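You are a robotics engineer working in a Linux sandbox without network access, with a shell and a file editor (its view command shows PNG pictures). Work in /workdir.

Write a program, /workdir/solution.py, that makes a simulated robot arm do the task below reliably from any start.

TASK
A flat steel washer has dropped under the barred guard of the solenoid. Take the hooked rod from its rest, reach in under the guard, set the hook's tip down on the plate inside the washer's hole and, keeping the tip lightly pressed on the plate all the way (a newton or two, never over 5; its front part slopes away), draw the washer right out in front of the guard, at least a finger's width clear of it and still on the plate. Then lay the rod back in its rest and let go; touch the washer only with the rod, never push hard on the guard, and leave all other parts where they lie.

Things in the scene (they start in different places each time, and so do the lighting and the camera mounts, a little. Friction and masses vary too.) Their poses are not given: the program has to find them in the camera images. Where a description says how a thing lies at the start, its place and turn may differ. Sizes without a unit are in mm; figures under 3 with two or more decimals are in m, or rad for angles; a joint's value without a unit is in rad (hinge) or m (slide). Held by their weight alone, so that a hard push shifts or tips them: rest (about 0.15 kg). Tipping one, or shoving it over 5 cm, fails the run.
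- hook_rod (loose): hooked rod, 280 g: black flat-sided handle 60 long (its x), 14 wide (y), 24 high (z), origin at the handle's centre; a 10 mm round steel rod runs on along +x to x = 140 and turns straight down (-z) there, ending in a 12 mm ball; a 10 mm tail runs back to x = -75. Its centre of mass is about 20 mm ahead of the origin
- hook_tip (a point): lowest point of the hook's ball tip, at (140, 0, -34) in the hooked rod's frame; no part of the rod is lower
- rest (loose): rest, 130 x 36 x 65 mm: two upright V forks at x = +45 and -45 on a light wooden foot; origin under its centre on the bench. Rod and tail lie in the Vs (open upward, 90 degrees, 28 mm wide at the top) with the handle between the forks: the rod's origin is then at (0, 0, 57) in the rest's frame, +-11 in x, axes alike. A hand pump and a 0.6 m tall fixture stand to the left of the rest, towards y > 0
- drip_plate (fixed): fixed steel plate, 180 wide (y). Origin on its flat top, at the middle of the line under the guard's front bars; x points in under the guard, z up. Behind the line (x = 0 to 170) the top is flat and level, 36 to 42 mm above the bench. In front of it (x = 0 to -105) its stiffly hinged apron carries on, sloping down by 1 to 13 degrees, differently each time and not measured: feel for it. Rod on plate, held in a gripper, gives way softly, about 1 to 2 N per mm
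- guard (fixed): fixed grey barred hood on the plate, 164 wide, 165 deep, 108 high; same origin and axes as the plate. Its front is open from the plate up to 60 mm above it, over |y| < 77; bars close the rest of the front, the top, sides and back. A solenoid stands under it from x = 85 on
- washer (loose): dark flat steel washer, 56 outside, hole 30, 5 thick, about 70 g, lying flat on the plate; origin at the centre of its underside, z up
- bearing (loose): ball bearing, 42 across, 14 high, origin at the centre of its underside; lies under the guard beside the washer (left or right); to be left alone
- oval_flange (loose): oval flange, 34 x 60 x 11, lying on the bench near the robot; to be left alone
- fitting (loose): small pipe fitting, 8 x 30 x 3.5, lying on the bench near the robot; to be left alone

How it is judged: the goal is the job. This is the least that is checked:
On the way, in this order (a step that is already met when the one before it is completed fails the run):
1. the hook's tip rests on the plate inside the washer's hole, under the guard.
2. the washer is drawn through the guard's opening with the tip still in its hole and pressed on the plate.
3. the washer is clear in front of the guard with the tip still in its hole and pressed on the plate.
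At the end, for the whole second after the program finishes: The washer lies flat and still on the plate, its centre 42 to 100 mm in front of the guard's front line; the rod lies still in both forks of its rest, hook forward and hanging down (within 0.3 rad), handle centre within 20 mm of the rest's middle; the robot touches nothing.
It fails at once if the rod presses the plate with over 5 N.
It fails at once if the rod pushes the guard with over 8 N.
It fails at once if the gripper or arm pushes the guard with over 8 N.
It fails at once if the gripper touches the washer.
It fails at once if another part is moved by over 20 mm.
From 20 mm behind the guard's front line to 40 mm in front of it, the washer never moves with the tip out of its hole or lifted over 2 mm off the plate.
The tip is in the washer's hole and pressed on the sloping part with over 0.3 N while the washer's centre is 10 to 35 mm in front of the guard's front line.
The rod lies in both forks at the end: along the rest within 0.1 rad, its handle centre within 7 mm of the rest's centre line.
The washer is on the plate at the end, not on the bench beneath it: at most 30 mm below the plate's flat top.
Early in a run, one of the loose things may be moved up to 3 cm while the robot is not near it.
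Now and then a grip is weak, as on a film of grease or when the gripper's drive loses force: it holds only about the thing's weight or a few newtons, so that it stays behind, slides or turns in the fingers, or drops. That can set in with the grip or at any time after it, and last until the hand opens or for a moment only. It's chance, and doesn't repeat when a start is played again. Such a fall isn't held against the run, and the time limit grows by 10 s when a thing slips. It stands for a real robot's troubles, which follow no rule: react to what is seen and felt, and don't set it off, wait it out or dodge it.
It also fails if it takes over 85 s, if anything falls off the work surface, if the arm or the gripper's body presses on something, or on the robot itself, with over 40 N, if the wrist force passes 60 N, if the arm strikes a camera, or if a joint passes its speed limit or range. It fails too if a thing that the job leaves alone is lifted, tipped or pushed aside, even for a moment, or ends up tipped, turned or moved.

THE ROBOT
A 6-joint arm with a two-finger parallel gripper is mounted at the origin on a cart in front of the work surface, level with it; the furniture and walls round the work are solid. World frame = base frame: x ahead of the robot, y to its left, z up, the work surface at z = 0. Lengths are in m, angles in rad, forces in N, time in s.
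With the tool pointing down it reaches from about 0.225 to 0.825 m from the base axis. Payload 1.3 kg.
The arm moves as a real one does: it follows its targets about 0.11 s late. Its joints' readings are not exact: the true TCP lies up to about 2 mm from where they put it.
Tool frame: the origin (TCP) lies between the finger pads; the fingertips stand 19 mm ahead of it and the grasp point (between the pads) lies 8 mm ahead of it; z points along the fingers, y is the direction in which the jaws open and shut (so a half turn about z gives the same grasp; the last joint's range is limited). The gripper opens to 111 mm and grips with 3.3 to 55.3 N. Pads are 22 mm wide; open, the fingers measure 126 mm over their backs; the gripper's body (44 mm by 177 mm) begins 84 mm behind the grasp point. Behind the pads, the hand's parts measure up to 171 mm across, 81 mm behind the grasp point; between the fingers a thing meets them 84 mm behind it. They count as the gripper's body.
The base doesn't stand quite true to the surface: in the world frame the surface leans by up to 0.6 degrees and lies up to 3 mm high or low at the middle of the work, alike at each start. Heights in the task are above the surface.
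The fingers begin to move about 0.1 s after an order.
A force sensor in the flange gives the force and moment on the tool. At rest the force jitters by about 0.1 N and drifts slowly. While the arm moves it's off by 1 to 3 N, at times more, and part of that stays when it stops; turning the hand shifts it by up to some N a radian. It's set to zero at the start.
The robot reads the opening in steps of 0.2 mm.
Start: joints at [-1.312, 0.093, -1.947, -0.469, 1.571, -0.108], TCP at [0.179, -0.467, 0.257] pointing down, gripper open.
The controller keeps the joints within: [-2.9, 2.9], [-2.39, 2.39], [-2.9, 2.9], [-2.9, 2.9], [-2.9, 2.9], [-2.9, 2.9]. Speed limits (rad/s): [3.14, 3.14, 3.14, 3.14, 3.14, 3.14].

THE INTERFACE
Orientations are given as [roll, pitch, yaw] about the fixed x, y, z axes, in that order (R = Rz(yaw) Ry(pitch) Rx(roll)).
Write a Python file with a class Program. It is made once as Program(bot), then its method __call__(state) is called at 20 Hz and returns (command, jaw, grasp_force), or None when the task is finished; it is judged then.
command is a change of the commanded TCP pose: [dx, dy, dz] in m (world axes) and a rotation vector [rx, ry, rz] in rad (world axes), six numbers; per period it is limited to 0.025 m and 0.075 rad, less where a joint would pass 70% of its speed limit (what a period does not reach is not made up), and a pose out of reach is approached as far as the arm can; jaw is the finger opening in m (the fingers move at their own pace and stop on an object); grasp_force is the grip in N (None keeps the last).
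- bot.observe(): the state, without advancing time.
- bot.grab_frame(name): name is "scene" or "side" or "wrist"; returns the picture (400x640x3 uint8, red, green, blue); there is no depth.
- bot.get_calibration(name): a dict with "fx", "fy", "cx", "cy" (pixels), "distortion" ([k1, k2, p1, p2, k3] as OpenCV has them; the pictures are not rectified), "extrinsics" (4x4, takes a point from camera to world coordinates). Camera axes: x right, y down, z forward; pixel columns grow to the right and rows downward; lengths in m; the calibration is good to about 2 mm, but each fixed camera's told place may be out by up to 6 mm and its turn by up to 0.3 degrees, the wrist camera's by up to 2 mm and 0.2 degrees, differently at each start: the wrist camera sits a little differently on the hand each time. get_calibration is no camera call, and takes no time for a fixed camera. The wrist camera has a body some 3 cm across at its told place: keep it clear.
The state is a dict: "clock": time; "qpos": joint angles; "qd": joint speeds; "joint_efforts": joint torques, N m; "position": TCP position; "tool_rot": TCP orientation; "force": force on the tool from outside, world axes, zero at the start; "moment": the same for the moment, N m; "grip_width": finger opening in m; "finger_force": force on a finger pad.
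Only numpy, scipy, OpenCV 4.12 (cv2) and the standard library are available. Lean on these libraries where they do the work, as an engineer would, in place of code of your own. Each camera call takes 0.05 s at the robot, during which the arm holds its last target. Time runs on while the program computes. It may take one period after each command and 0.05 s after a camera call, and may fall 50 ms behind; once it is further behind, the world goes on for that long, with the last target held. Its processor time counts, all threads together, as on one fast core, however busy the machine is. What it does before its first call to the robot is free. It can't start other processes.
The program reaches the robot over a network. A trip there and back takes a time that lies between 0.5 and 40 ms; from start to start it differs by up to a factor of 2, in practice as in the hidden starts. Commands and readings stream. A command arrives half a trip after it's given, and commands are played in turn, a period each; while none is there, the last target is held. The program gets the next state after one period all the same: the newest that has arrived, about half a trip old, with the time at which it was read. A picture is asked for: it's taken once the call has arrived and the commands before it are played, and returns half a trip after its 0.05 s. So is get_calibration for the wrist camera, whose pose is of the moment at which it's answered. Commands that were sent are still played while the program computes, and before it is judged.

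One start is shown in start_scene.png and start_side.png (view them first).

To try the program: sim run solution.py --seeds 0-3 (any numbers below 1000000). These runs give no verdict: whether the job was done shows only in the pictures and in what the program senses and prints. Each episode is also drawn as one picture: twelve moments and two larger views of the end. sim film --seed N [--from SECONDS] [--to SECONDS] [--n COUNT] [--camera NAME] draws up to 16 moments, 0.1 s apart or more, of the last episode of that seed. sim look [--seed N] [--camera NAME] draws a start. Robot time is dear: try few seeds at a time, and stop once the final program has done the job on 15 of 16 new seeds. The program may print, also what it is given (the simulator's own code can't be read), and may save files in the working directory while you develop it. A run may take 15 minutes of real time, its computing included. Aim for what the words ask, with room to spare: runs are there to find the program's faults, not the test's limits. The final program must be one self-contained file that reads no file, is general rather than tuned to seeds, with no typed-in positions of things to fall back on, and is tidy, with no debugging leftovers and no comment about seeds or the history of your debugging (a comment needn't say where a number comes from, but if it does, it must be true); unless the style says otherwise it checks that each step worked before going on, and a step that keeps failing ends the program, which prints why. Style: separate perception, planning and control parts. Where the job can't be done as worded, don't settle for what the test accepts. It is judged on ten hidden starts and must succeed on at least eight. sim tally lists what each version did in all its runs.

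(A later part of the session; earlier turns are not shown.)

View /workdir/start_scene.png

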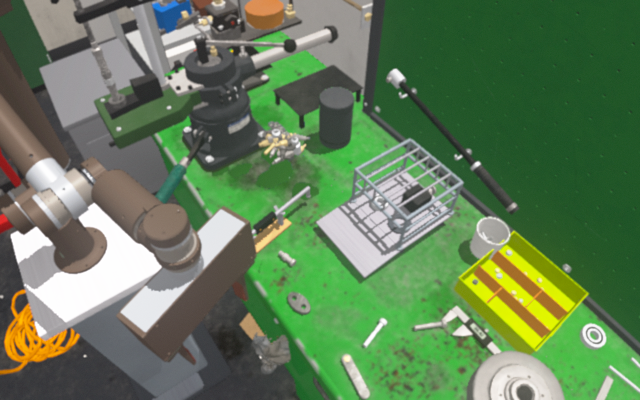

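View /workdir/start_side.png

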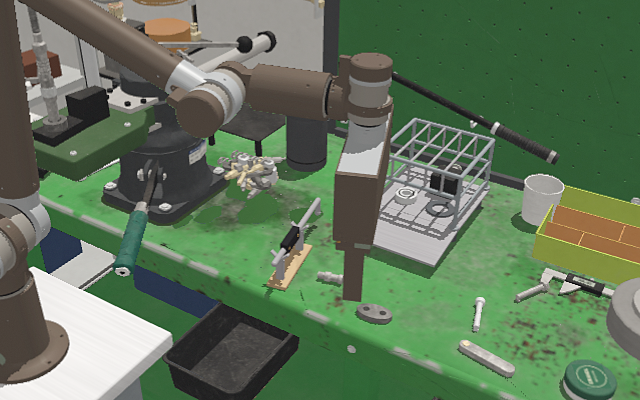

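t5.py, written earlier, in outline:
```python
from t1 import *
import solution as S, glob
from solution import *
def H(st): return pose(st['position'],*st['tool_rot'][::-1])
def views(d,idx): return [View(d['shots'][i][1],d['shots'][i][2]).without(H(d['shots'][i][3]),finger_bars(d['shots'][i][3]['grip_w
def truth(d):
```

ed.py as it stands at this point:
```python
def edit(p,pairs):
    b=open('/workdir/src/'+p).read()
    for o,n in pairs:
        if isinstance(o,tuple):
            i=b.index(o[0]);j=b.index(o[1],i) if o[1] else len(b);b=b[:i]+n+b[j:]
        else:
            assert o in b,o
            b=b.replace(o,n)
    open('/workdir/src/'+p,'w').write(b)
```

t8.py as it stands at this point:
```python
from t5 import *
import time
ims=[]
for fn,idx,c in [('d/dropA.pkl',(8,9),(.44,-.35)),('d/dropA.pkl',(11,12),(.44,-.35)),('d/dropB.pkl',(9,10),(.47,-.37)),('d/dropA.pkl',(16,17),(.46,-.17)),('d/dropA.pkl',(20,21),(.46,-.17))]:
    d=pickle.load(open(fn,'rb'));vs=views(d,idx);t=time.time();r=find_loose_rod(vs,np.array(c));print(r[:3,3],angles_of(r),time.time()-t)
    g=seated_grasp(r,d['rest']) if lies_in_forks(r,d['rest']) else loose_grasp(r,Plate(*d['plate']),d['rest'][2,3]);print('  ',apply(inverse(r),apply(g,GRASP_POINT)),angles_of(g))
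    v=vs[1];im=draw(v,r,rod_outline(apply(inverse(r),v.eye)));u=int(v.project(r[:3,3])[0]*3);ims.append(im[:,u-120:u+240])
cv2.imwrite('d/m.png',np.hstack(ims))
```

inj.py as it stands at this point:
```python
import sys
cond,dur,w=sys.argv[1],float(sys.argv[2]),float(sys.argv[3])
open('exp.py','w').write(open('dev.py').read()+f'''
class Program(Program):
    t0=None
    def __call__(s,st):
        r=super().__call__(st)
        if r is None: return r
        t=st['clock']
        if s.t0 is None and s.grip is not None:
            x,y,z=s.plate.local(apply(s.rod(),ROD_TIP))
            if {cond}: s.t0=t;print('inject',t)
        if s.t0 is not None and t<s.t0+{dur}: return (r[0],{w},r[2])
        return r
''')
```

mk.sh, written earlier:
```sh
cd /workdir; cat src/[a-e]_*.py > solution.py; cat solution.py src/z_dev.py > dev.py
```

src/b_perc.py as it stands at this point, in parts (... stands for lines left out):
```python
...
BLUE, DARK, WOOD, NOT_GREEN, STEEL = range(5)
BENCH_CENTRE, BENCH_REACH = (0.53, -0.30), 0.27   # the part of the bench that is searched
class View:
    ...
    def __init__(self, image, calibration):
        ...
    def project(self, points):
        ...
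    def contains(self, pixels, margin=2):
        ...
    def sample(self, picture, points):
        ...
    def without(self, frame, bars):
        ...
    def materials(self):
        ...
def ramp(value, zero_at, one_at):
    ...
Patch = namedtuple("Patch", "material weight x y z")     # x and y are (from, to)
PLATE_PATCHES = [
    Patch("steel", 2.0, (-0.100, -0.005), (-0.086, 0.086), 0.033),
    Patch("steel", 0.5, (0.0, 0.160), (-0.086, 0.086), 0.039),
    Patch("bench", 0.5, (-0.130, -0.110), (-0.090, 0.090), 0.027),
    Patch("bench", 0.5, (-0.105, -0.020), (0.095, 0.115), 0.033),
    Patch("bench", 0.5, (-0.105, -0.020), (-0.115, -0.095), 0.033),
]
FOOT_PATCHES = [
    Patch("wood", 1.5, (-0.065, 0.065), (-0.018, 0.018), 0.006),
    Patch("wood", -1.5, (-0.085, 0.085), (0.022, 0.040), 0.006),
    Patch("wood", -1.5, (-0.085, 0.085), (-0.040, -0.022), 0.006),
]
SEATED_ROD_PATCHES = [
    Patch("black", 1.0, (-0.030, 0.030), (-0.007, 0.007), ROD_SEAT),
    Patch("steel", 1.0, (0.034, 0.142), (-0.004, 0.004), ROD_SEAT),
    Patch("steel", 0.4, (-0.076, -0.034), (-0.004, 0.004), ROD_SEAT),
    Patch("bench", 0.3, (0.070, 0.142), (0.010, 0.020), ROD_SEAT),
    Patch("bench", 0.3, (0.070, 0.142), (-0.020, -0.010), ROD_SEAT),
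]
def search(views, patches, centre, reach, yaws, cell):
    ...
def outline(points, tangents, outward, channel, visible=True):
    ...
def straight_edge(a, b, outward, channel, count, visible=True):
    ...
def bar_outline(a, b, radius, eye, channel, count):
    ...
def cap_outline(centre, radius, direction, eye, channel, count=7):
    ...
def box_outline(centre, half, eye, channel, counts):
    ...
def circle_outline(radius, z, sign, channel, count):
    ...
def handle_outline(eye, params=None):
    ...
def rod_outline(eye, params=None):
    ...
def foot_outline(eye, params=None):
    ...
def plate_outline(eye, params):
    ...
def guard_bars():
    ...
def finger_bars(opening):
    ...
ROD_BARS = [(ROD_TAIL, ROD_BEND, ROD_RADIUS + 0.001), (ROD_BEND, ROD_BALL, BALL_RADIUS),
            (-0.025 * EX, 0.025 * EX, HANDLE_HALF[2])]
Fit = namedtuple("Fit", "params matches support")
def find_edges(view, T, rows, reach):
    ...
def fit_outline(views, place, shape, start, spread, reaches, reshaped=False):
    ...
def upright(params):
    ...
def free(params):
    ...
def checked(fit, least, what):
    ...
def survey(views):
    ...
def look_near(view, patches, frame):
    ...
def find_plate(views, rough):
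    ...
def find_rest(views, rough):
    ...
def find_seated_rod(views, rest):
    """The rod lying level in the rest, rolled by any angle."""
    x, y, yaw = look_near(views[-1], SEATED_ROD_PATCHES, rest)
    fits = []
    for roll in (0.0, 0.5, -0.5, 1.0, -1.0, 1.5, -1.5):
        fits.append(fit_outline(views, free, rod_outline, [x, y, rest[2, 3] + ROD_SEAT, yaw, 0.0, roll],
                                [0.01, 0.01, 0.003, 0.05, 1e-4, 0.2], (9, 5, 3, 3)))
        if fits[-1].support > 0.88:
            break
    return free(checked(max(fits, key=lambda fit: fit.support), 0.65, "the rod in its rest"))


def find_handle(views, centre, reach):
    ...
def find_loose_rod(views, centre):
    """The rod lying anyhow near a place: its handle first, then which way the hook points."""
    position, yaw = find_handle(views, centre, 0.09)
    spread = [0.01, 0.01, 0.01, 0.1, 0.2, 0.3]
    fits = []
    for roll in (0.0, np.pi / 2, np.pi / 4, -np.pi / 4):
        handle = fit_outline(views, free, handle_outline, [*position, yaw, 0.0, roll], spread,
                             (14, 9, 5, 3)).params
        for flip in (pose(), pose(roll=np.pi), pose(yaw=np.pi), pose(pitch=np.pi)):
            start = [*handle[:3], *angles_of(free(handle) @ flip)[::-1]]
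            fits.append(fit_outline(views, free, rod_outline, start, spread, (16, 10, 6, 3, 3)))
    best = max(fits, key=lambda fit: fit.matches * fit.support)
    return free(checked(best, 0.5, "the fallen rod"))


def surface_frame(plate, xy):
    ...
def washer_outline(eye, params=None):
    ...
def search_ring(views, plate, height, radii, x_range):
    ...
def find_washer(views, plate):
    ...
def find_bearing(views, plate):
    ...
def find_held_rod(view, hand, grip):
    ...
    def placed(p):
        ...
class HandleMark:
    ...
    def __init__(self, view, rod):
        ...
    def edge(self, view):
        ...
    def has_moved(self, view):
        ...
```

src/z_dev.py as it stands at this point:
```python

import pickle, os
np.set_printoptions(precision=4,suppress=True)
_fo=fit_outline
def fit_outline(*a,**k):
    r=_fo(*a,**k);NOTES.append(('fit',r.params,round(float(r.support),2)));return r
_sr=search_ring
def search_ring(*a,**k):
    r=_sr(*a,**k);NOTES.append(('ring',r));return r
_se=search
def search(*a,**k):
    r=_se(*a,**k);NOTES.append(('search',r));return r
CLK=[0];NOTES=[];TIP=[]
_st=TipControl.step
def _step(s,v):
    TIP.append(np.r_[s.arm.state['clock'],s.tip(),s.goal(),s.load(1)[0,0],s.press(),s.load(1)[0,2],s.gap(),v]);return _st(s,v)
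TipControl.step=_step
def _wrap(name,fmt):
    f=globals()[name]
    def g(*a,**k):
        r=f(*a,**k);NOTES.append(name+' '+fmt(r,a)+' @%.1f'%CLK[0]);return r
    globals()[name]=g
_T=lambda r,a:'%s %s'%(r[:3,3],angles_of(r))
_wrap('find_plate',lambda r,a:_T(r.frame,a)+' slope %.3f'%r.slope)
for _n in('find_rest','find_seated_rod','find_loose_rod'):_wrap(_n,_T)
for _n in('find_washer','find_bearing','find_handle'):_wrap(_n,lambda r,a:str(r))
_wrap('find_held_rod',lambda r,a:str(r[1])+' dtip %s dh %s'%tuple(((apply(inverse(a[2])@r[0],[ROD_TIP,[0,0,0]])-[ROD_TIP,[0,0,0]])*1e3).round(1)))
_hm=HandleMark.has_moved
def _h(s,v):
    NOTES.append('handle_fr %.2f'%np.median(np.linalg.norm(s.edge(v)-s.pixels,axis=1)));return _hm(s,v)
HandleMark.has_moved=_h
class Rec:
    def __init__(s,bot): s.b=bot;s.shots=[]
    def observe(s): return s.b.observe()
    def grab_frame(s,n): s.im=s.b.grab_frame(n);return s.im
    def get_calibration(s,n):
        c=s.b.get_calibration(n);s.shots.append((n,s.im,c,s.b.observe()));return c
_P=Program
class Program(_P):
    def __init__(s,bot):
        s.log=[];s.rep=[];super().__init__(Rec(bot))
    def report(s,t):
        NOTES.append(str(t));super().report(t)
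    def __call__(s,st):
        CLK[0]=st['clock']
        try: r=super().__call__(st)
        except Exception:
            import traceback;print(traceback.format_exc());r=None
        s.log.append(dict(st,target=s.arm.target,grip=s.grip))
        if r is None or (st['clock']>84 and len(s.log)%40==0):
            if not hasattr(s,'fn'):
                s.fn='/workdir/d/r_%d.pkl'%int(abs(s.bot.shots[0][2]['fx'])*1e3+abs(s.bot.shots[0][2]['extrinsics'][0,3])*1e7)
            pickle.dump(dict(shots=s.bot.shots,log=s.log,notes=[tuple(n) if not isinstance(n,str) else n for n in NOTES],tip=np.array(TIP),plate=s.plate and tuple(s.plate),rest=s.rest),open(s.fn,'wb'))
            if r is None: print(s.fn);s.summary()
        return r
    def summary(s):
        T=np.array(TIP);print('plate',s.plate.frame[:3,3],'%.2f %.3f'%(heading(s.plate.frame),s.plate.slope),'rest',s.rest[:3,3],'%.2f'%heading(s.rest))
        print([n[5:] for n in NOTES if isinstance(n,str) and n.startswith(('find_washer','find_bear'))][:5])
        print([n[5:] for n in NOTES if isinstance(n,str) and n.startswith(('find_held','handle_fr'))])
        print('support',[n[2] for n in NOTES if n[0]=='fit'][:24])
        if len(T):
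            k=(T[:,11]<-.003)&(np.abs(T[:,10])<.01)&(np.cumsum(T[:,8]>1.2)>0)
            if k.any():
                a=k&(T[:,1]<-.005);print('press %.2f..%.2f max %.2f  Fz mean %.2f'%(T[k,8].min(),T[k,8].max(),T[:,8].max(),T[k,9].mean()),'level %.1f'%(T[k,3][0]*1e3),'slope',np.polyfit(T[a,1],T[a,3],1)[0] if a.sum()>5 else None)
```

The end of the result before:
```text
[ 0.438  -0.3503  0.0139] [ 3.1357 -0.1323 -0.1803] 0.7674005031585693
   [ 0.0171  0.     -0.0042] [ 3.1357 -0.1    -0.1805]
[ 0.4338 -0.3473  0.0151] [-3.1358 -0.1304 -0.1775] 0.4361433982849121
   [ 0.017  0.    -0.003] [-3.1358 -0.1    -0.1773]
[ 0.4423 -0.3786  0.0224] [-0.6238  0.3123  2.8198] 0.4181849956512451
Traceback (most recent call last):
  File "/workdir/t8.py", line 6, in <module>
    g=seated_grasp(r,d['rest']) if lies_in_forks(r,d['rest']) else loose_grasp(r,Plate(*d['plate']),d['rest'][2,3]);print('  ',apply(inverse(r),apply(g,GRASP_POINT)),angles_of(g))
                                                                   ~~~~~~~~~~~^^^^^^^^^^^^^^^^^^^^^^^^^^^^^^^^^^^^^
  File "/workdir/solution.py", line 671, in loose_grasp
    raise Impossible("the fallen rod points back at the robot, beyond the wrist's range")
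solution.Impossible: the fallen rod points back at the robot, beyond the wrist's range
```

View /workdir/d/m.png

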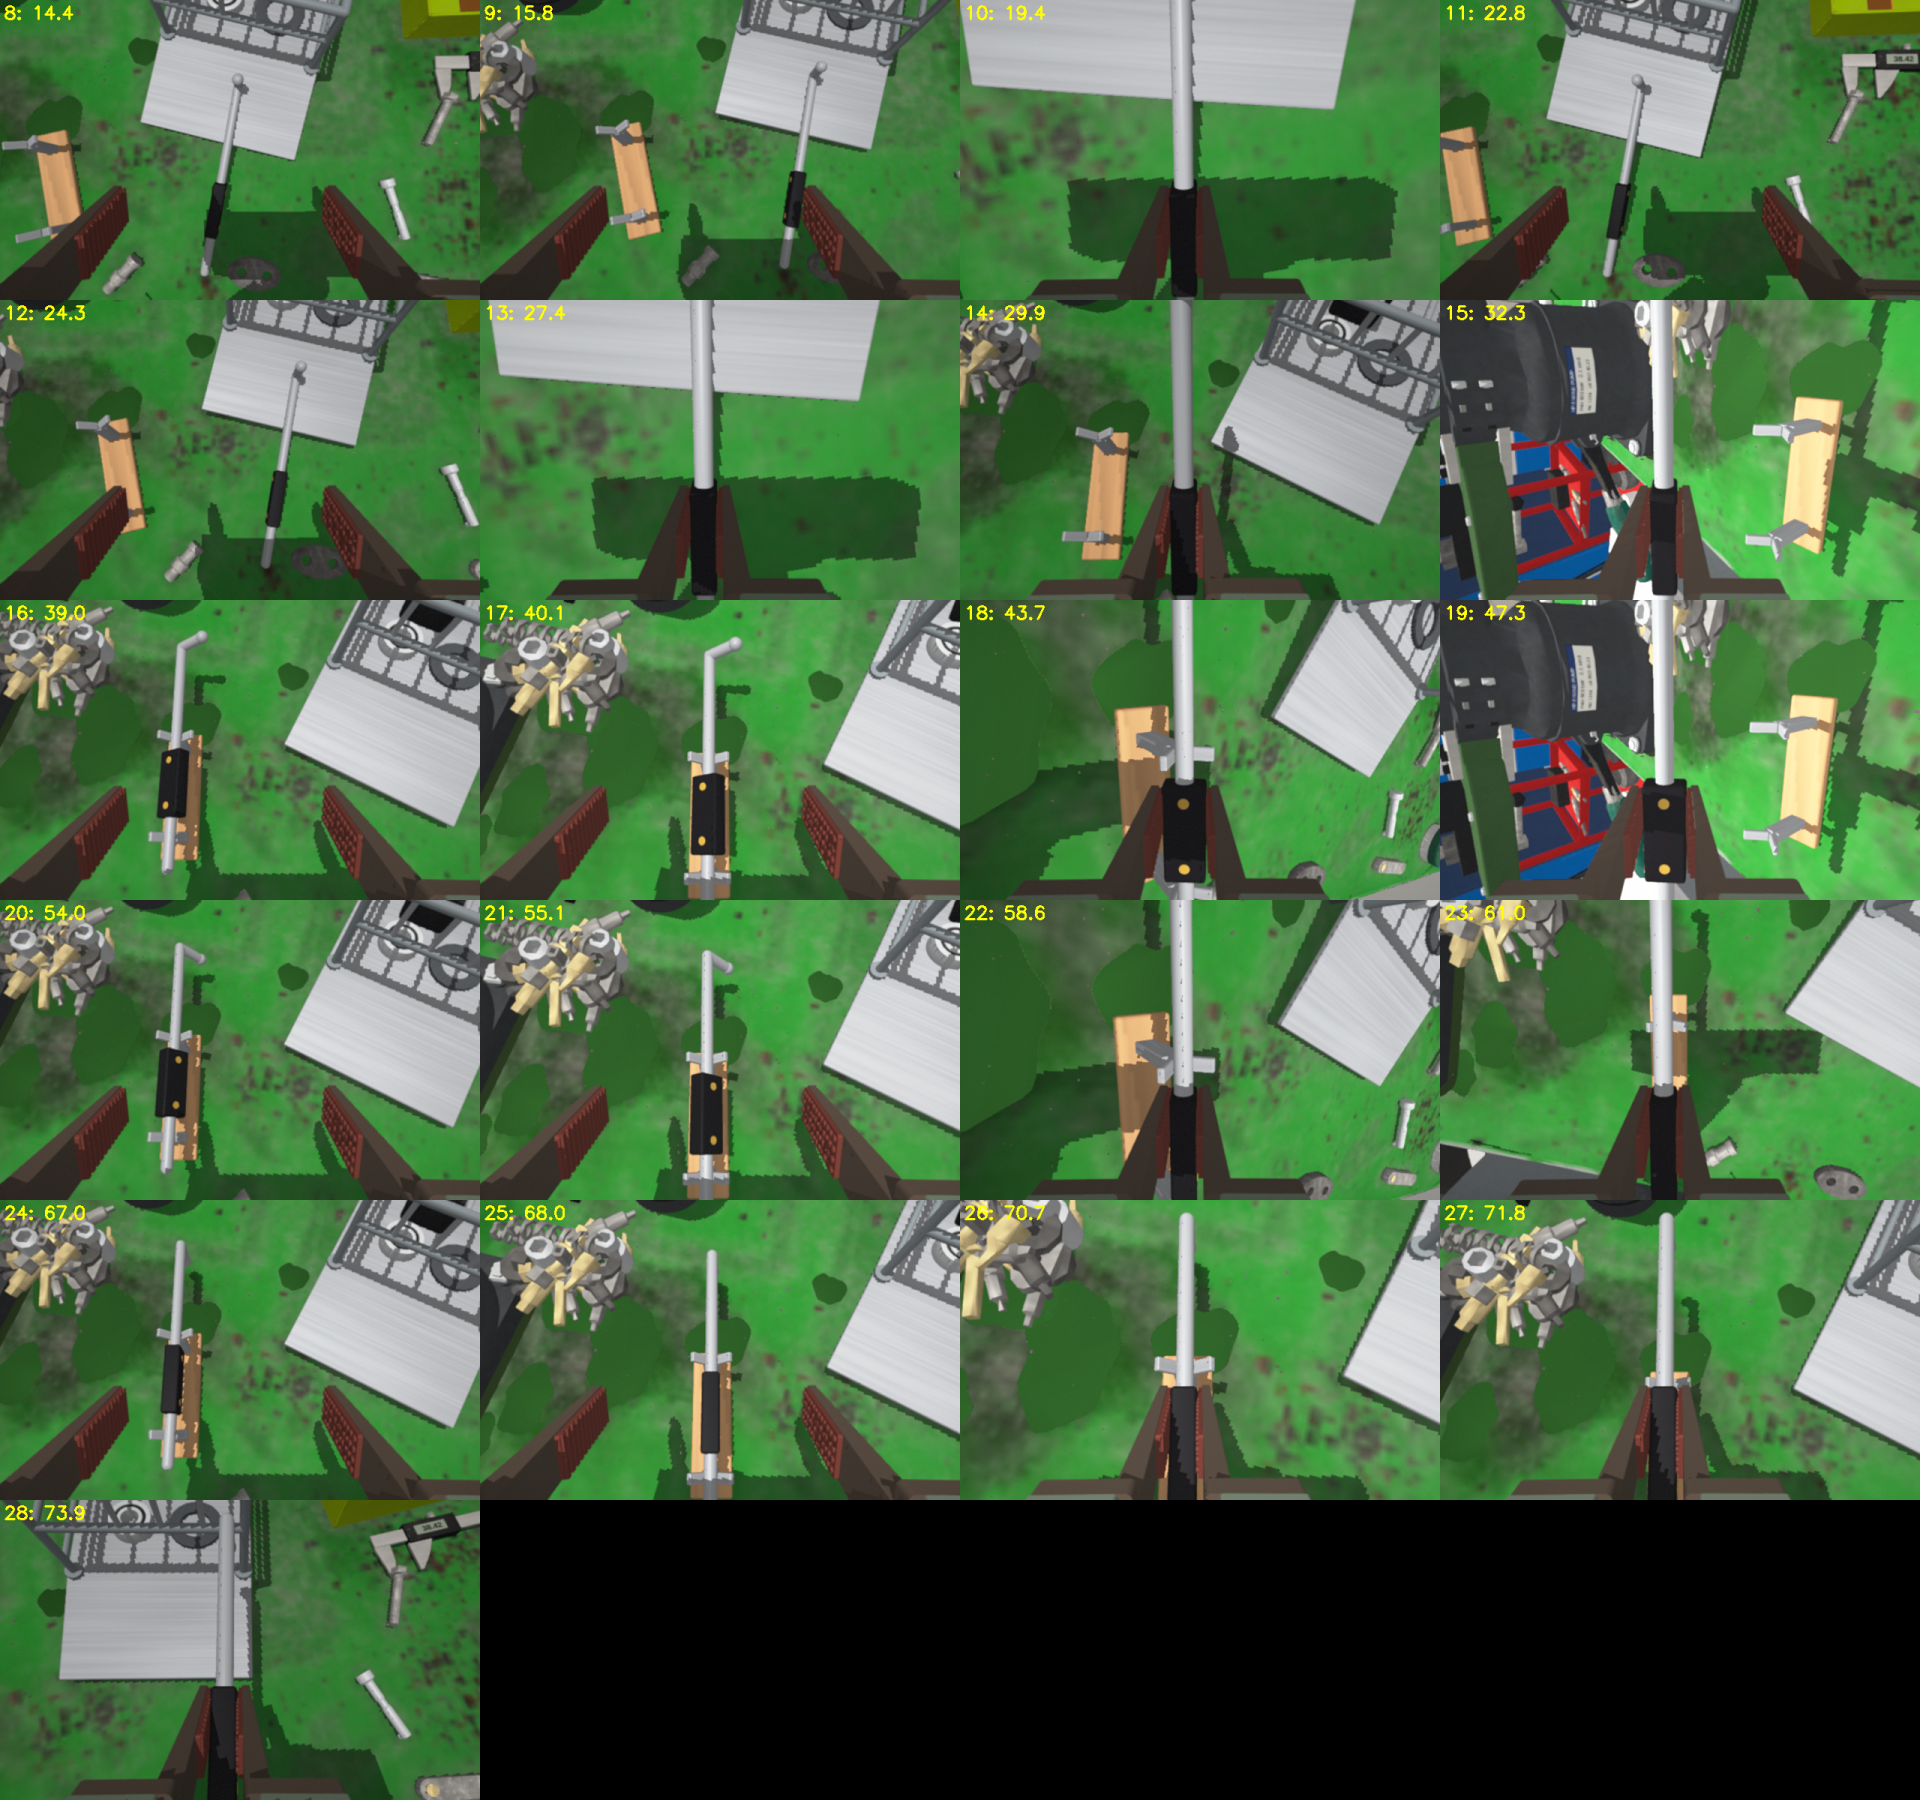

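```bash
cd /workdir; cat > t9.py <<'E'
from t5 import *
d=pickle.load(open('d/dropB.pkl','rb'));vs=views(d,(9,10));F=[]
_f=S.fit_outline
def fo(*a,**k): r=_f(*a,**k);print(r);F.append(r);return r
S.fit_outline=fo
r=find_loose_rod(vs,np.array((.47,-.37)))
f=max([f for f in F if abs(f.params[3])<1 and f.matches>0][1:],key=lambda f:f.matches);r=free(f.params);print(f)
ims=[]
for v in vs:
    im=draw(v,r,rod_outline(apply(inverse(r),v.eye)),f=4);u=int(v.project(r[:3,3])[0]*4);ims.append(im[400:,u-200:u+400])
cv2.imwrite('d/m.png',np.hstack(ims))
E
python3 t9.py
```

View /workdir/d/m.png

```text
Fit(params=array([ 0.4401, -0.3827,  0.0151, -0.3548, -0.0724,  0.1006]), matches=np.int64(46), support=np.float64(0.575))
Fit(params=array([ 0.4411, -0.3815,  0.0188, -0.3774, -0.2748,  0.2198]), matches=np.int64(103), support=np.float64(0.515))
Fit(params=array([ 0.4413, -0.382 ,  0.0207, -0.3774, -0.2783, -3.0754]), matches=np.int64(100), support=np.float64(0.44642857142857145))
Fit(params=array([ 0.4408, -0.3819,  0.0181,  2.7869,  0.0781, -0.1353]), matches=np.int64(60), support=np.float64(0.4918032786885246))
Fit(params=array([ 0.4408, -0.3819,  0.0181,  2.7869,  0.0781,  3.0063]), matches=np.int64(60), support=np.float64(0.4918032786885246))
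Fit(params=array([ 0.441 , -0.3784,  0.0208, -0.3269, -0.2595,  1.7211]), matches=np.int64(62), support=np.float64(0.775))
Fit(params=array([ 0.4424, -0.3814,  0.0217, -0.3844, -0.2974,  1.4454]), matches=np.int64(87), support=np.float64(0.3782608695652174))
Fit(params=array([ 0.441 , -0.3802,  0.0176, -0.3853, -0.3001, -1.2828]), matches=np.int64(77), support=np.float64(0.33771929824561403))
Fit(params=array([ 0.4403, -0.378 ,  0.023 ,  2.8069,  0.3712, -1.7581]), matches=np.int64(78), support=np.float64(0.6046511627906976))
Fit(params=array([ 0.4403, -0.378 ,  0.023 ,  2.8069,  0.3712,  1.3835]), matches=np.int64(78), support=np.float64(0.6046511627906976))
Fit(params=array([ 0.4423, -0.3787,  0.0219, -0.3228, -0.2939,  0.627 ]), matches=np.int64(73), support=np.float64(0.9125))
Fit(params=array([ 0.4417, -0.3809,  0.0182, -0.3836, -0.2703,  1.1832]), matches=np.int64(100), support=np.float64(0.4444444444444444))
Fit(params=array([ 0.4419, -0.3812,  0.0221, -0.383 , -0.2729, -2.8208]), matches=np.int64(95), support=np.float64(0.42410714285714285))
Fit(params=array([ 0.4423, -0.3786,  0.0224,  2.8198,  0.3123, -0.6238]), matches=np.int64(95), support=np.float64(0.7364341085271318))
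Fit(params=array([ 0.4423, -0.3786,  0.0224,  2.8198,  0.3123,  2.5178]), matches=np.int64(95), support=np.float64(0.7364341085271318))
Fit(params=array([ 0.4422, -0.3787,  0.023 , -0.3719,  0.1169, -0.8785]), matches=np.int64(46), support=np.float64(0.575))
Fit(params=array([ 0.4413, -0.3787,  0.0272, -0.4161, -0.0597, -0.7415]), matches=np.int64(86), support=np.float64(0.4095238095238095))
Fit(params=array([ 0.442 , -0.3786,  0.0242, -0.4176, -0.0769,  1.6862]), matches=np.int64(104), support=np.float64(0.47706422018348627))
Fit(params=array([ 0.4434, -0.3808,  0.011 ,  2.7766,  0.1224,  0.9771]), matches=np.int64(65), support=np.float64(0.52))
Fit(params=array([ 0.4434, -0.3808,  0.011 ,  2.7766,  0.1224, -2.1645]), matches=np.int64(65), support=np.float64(0.52))
Fit(params=array([ 0.442 , -0.3786,  0.0242, -0.4176, -0.0769,  1.6862]), matches=np.int64(104), support=np.float64(0.47706422018348627))
```

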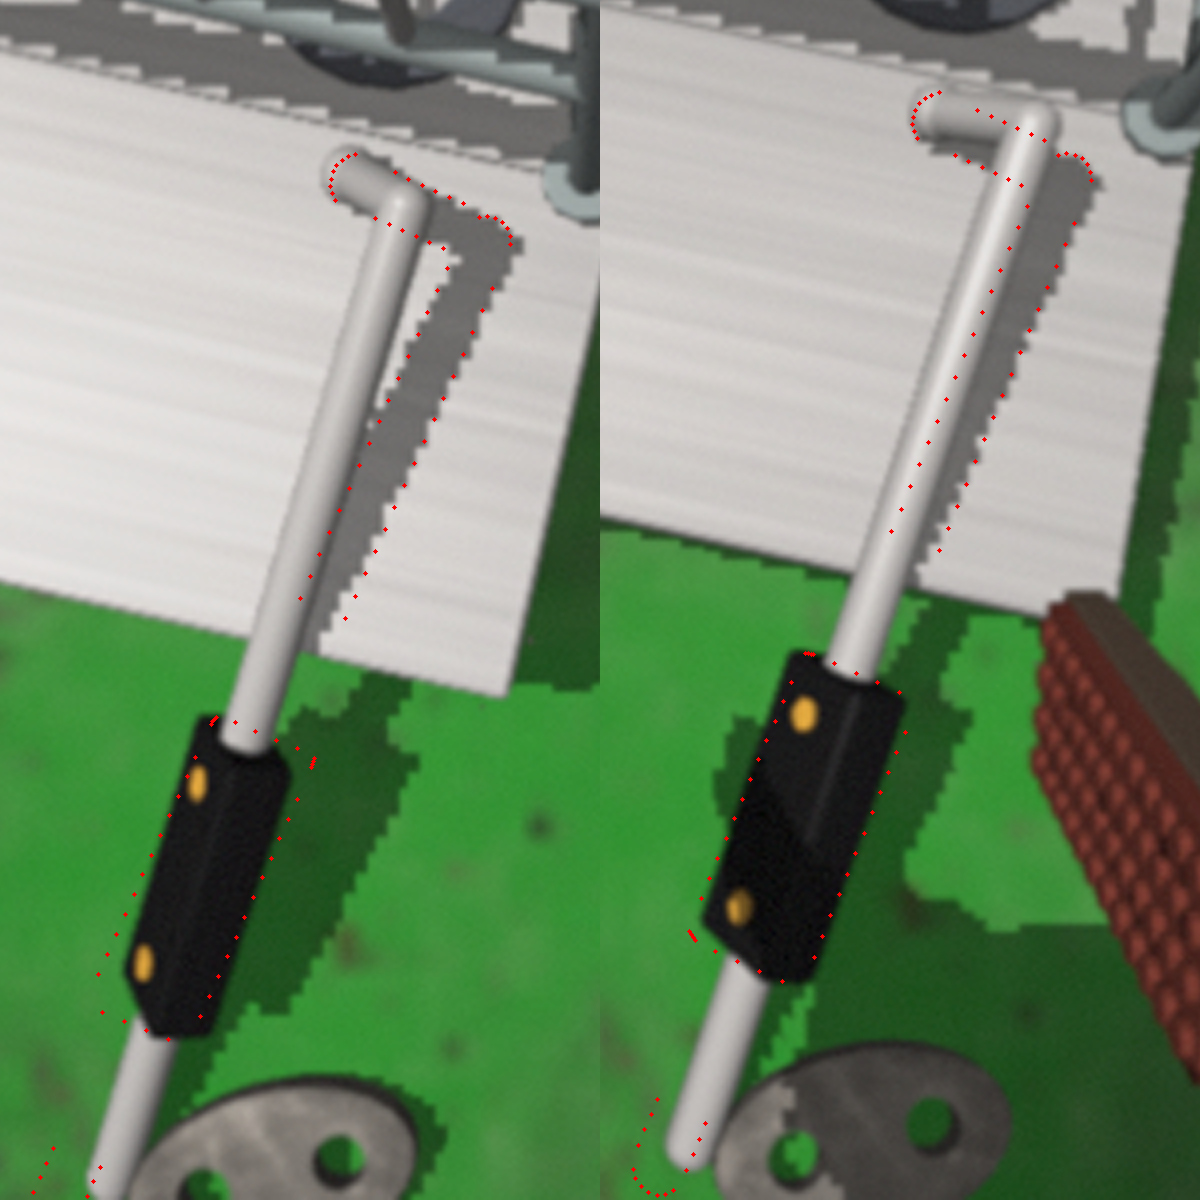

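```bash
cd /workdir; python3 - <<'E'
from ed import edit
edit('b_perc.py',[
(("    fits = []\n    for roll in (0.0, np.pi / 2","    best = max(fits"),'''    handles = [fit_outline(views, free, handle_outline, [*position, yaw, pitch, roll], spread, (14, 9, 5, 3, 3))
               for roll in np.pi * np.array([0, 0.25, 0.5, -0.25]) for pitch in (-0.2, 0.2)]
    fits = []
    for handle, _, _ in sorted(handles, key=lambda fit: fit.support)[-2:]:
        for flip in (pose(), pose(roll=np.pi), pose(yaw=np.pi), pose(pitch=np.pi)):
            start = [*handle[:3], *angles_of(free(handle) @ flip)[::-1]]
            fits += [fit_outline(views, free, rod_outline, start, spread, reaches)
                     for reaches in ((3, 2, 2), (9, 5, 3, 2))]
'''),])
E
sh mk.sh; python3 t8.py
```

View /workdir/d/m.png

```text
[ 0.4378 -0.3503  0.0115] [ 3.1147 -0.1138 -0.1815] 0.3728480339050293
   [ 0.0171  0.     -0.0075] [ 3.1148 -0.1    -0.1819]
[ 0.4338 -0.3473  0.0151] [-3.1361 -0.1309 -0.1775] 0.3517465591430664
   [ 0.017 -0.    -0.003] [-3.1361 -0.1    -0.1774]
[ 0.4424 -0.3785  0.0217] [ 0.6107 -0.2918 -0.3199] 0.34473228454589844
   [0.0172 0.0002 0.0028] [-2.6126 -0.1271 -0.2193]
[ 0.4624 -0.1736  0.0573] [-2.2102  0.0047  0.2427] 0.34822607040405273
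   [0.019  0.001  0.0001] [2.5916 0.0047 0.2427]
[ 0.4622 -0.1729  0.0569] [-0.7234  0.0003  0.2503] 0.33226966857910156
   [ 0.019   0.0002 -0.001 ] [2.5916 0.0003 0.2503]
```

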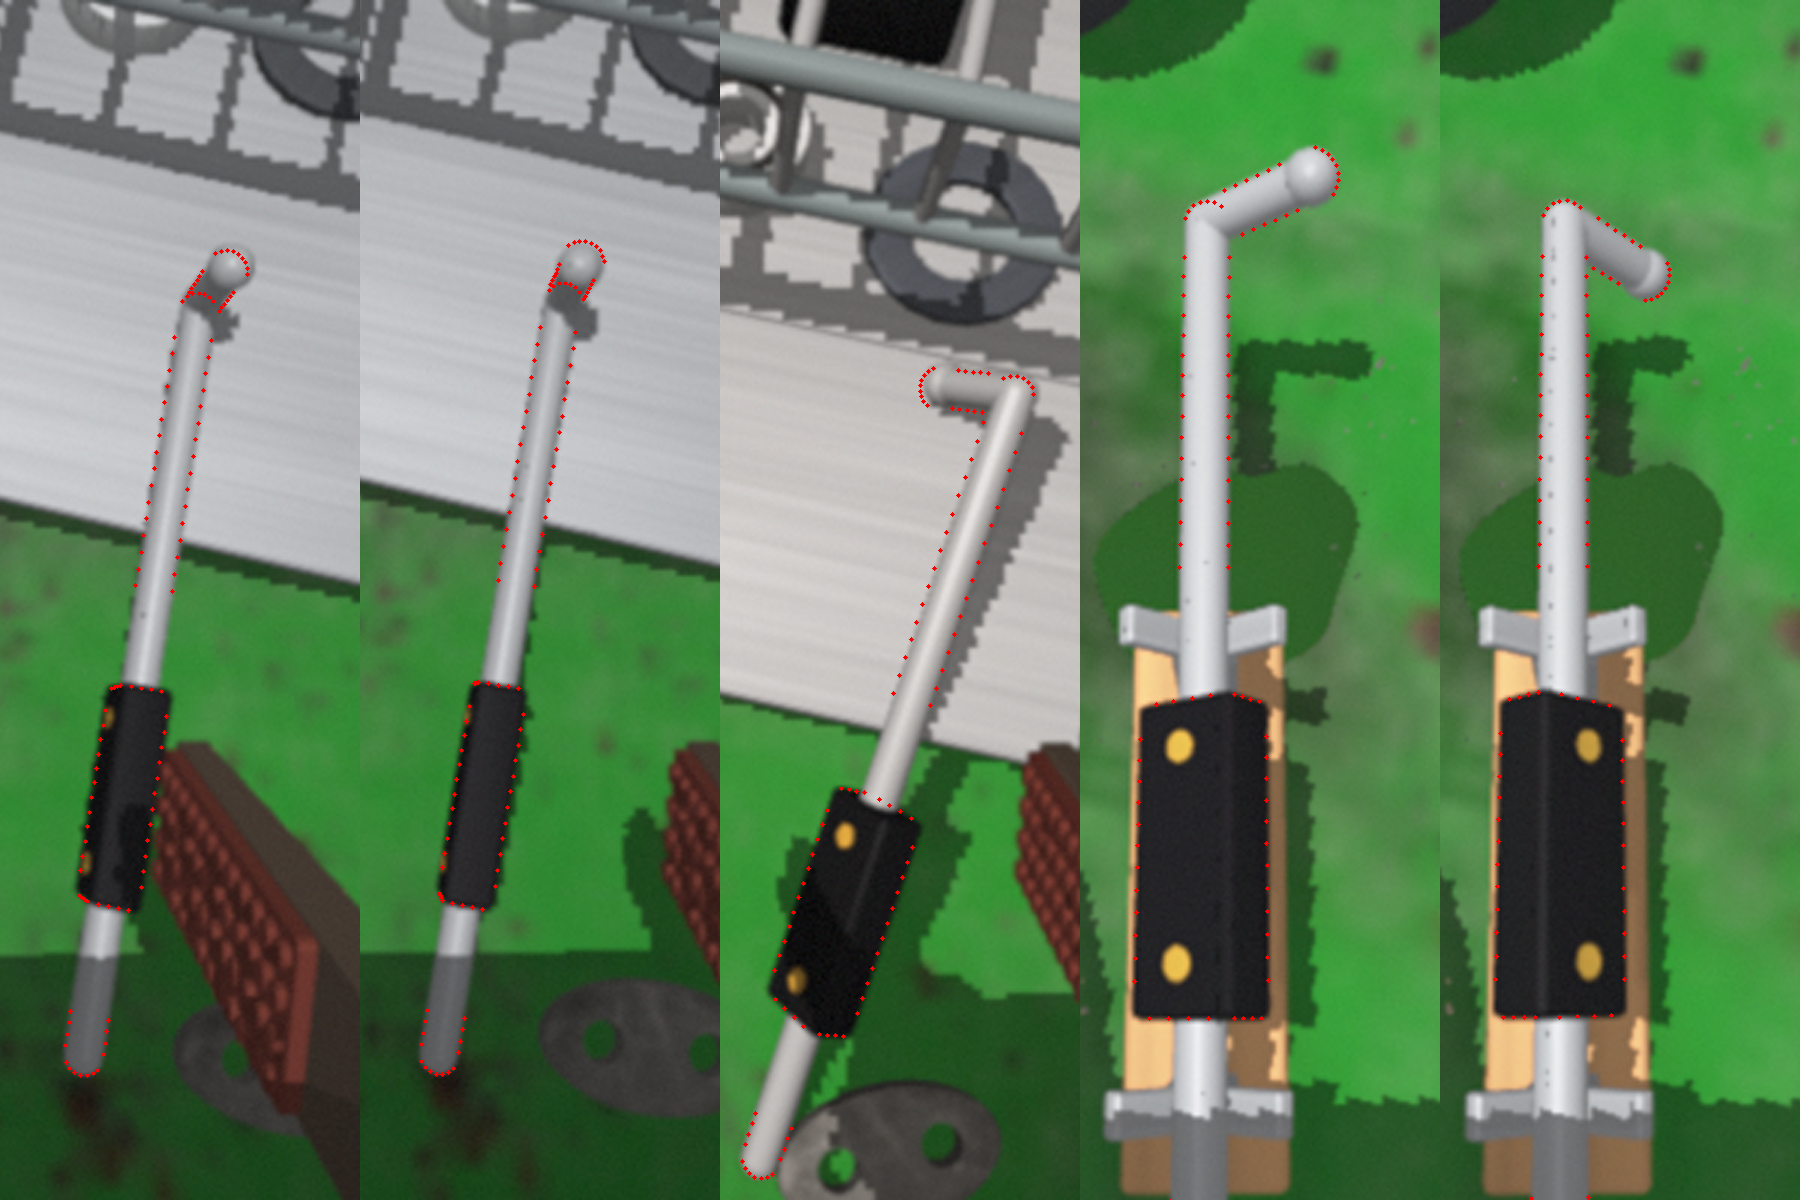

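```bash
cd /workdir; python3 - <<'E'
from ed import edit
edit('b_perc.py',[("for roll in (0.0, 0.5, -0.5, 1.0, -1.0, 1.5, -1.5):","for roll in sorted(np.arange(-5, 7) * np.pi / 6, key=abs):")])
edit('z_dev.py',[("        print('support',[n[2] for n in NOTES if n[0]=='fit'][:24])\n","        print('support',[n[2] for n in NOTES if n[0]=='fit'][:6],[n[5:] for n in NOTES if isinstance(n,str) and n.startswith(('find_seated','find_loose'))])\n"),
("n.startswith(('find_washer','find_bear'))][:5])","n.startswith(('find_washer','find_bear'))])"),
("        print([n[5:] for n in NOTES if isinstance(n,str) and n.startswith(('find_held','handle_fr'))])\n","        print([n[9:] for n in NOTES if isinstance(n,str) and n.startswith(('find_held','handle_fr'))])\n")])
E
sh mk.sh; python3 inj.py "x<.03 and z<.001 and abs(y)<.06" 0.3 0.018; sim run exp.py --seeds 2-2;  python3 inj.py "t>10 and y<.12 and z>.03" 0.3 0.02; sim run exp.py --seeds 0-0
```

```text
seed 2: ran (82.34 s, 1.38 s of it while the program computed)
  peaks (forces smoothed over 0.04 s; joint_speed as a share of its limit): {'wrist_N': 4.06, 'joint_speed': 0.45}
  printed:
     21.6 s  the tip finds no hold on the plate
    inject 22.275
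     22.8 s  the rod has left the fingers
     80.9 s  done: the washer lies clear of the guard and the rod is in its rest
    /workdir/d/r_1869787.pkl
    plate [ 0.5995 -0.3751  0.0388] -0.23 0.059 rest [ 0.5082 -0.1351  0.0016] 0.14
    ['bearing [0.0465 0.036 ] @3.7', 'washer [ 0.0551 -0.0323] @3.7', 'washer [ 0.0562 -0.0323] @13.1', 'bearing [0.048 0.036] @13.1', 'washer [ 0.0563 -0.0323] @49.1', 'bearing [0.048 0.036] @49.1', 'washer [-0.0465 -0.0342] @64.1', 'washer [-0.0465 -0.0342] @64.6', 'washer [-0.0644 -0.0342] @67.0', 'washer [-0.0644 -0.0342] @67.5', 'washer [-0.0641 -0.0341] @69.8', 'bearing None @69.8', 'washer [-0.0655 -0.0343] @80.9']
    [' 0.00', '_rod True dtip [ 0.6 -0.8  0.4] dh [ 0.4 -0.1 -0.1] @10.8', ' 0.00', ' 0.02', '_rod False dtip [ 8.2 -3.2 -6.1] dh [13.6 -3.2 11.4] @35.6', ' 0.32', ' 0.02', '_rod True dtip [ 0.7 -0.8 -1.4] dh [ 0.8 -0.4 -1.3] @46.8', ' 0.02', ' 0.06', '_rod True dtip [ 0.2 -1.  -1.9] dh [ 0.5 -0.6 -0.8] @72.6', ' 0.01']
    support [0.98, 0.73, 0.72, 0.78, 0.8, 0.76] ['seated_rod [ 0.5108 -0.1342  0.0558] [0.0104 0.     0.1425] @6.8', 'loose_rod [ 0.4409 -0.3695  0.0223] [-0.7597 -0.2929 -0.2022] @27.1', 'seated_rod [ 0.5098 -0.1345  0.057 ] [0.0756 0.     0.1372] @42.8', 'seated_rod [ 0.5092 -0.1353  0.056 ] [-0.0257  0.      0.1405] @78.9']
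    press 1.29..1.85 max 1.85  Fz mean 1.44 level 0.6 slope 0.041690275896655304
seed 2 drawn, picture: /workdir/pics/film_18_2.png
1 run
seed 0: ran (84.44 s, 0.98 s of it while the program computed)
  peaks (forces smoothed over 0.04 s; joint_speed as a share of its limit): {'wrist_N': 4.0, 'joint_speed': 0.49}
  printed:
    inject 11.8917
     12.0 s  the fingers have lost their force
     12.5 s  the rod has left the fingers
     82.9 s  done: the washer lies clear of the guard and the rod is in its rest
    /workdir/d/r_1916367.pkl
    plate [ 0.6142 -0.3765  0.0353] -0.25 0.170 rest [ 0.4617 -0.1727  0.0014] 0.24
    ['bearing [0.0525 0.03  ] @3.9', 'washer [ 0.0539 -0.0331] @3.9', 'washer [ 0.0545 -0.0335] @51.1', 'bearing [0.0525 0.03  ] @51.1', 'washer [-0.0468 -0.0345] @66.4', 'washer [-0.0467 -0.0346] @67.0', 'washer [-0.0643 -0.0348] @69.3', 'washer [-0.0644 -0.0348] @69.9', 'washer [-0.0651 -0.0344] @72.3', 'bearing None @72.3', 'washer [-0.0658 -0.0352] @82.9']
    [' 0.01', '_rod True dtip [ 0.2 -0.9  0.1] dh [ 0.3 -0.7  0.6] @10.9', ' 0.01', '_rod False dtip [2.5 1.  4.7] dh [ 1.1  1.  -1.7] @24.0', ' 0.07', ' 0.04', '_rod True dtip [-0.6 -1.3  0.9] dh [-0.2 -1.1  2.5] @49.0', ' 0.04', ' 0.04', '_rod True dtip [-0.2 -1.2 -0.2] dh [ 0.  -1.   0.8] @74.9', ' 0.11']
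    support [0.94, 0.7, 0.72, 0.95, 0.91, 0.95] ['seated_rod [ 0.4612 -0.1735  0.0572] [-0.0185  0.      0.2371] @7.0', 'loose_rod [ 0.438  -0.3505  0.0148] [-3.1412 -0.1391 -0.1793] @16.0', 'seated_rod [ 0.4632 -0.1727  0.0564] [-0.1327 -0.      0.2326] @45.1', 'seated_rod [ 0.4617 -0.1731  0.0571] [-0.0183  0.      0.2355] @81.3']
    press -0.29..1.85 max 1.85  Fz mean 1.20 level -1.0 slope 0.13502248098263164
seed 0 drawn, picture: /workdir/pics/film_19_0.png
1 run
```

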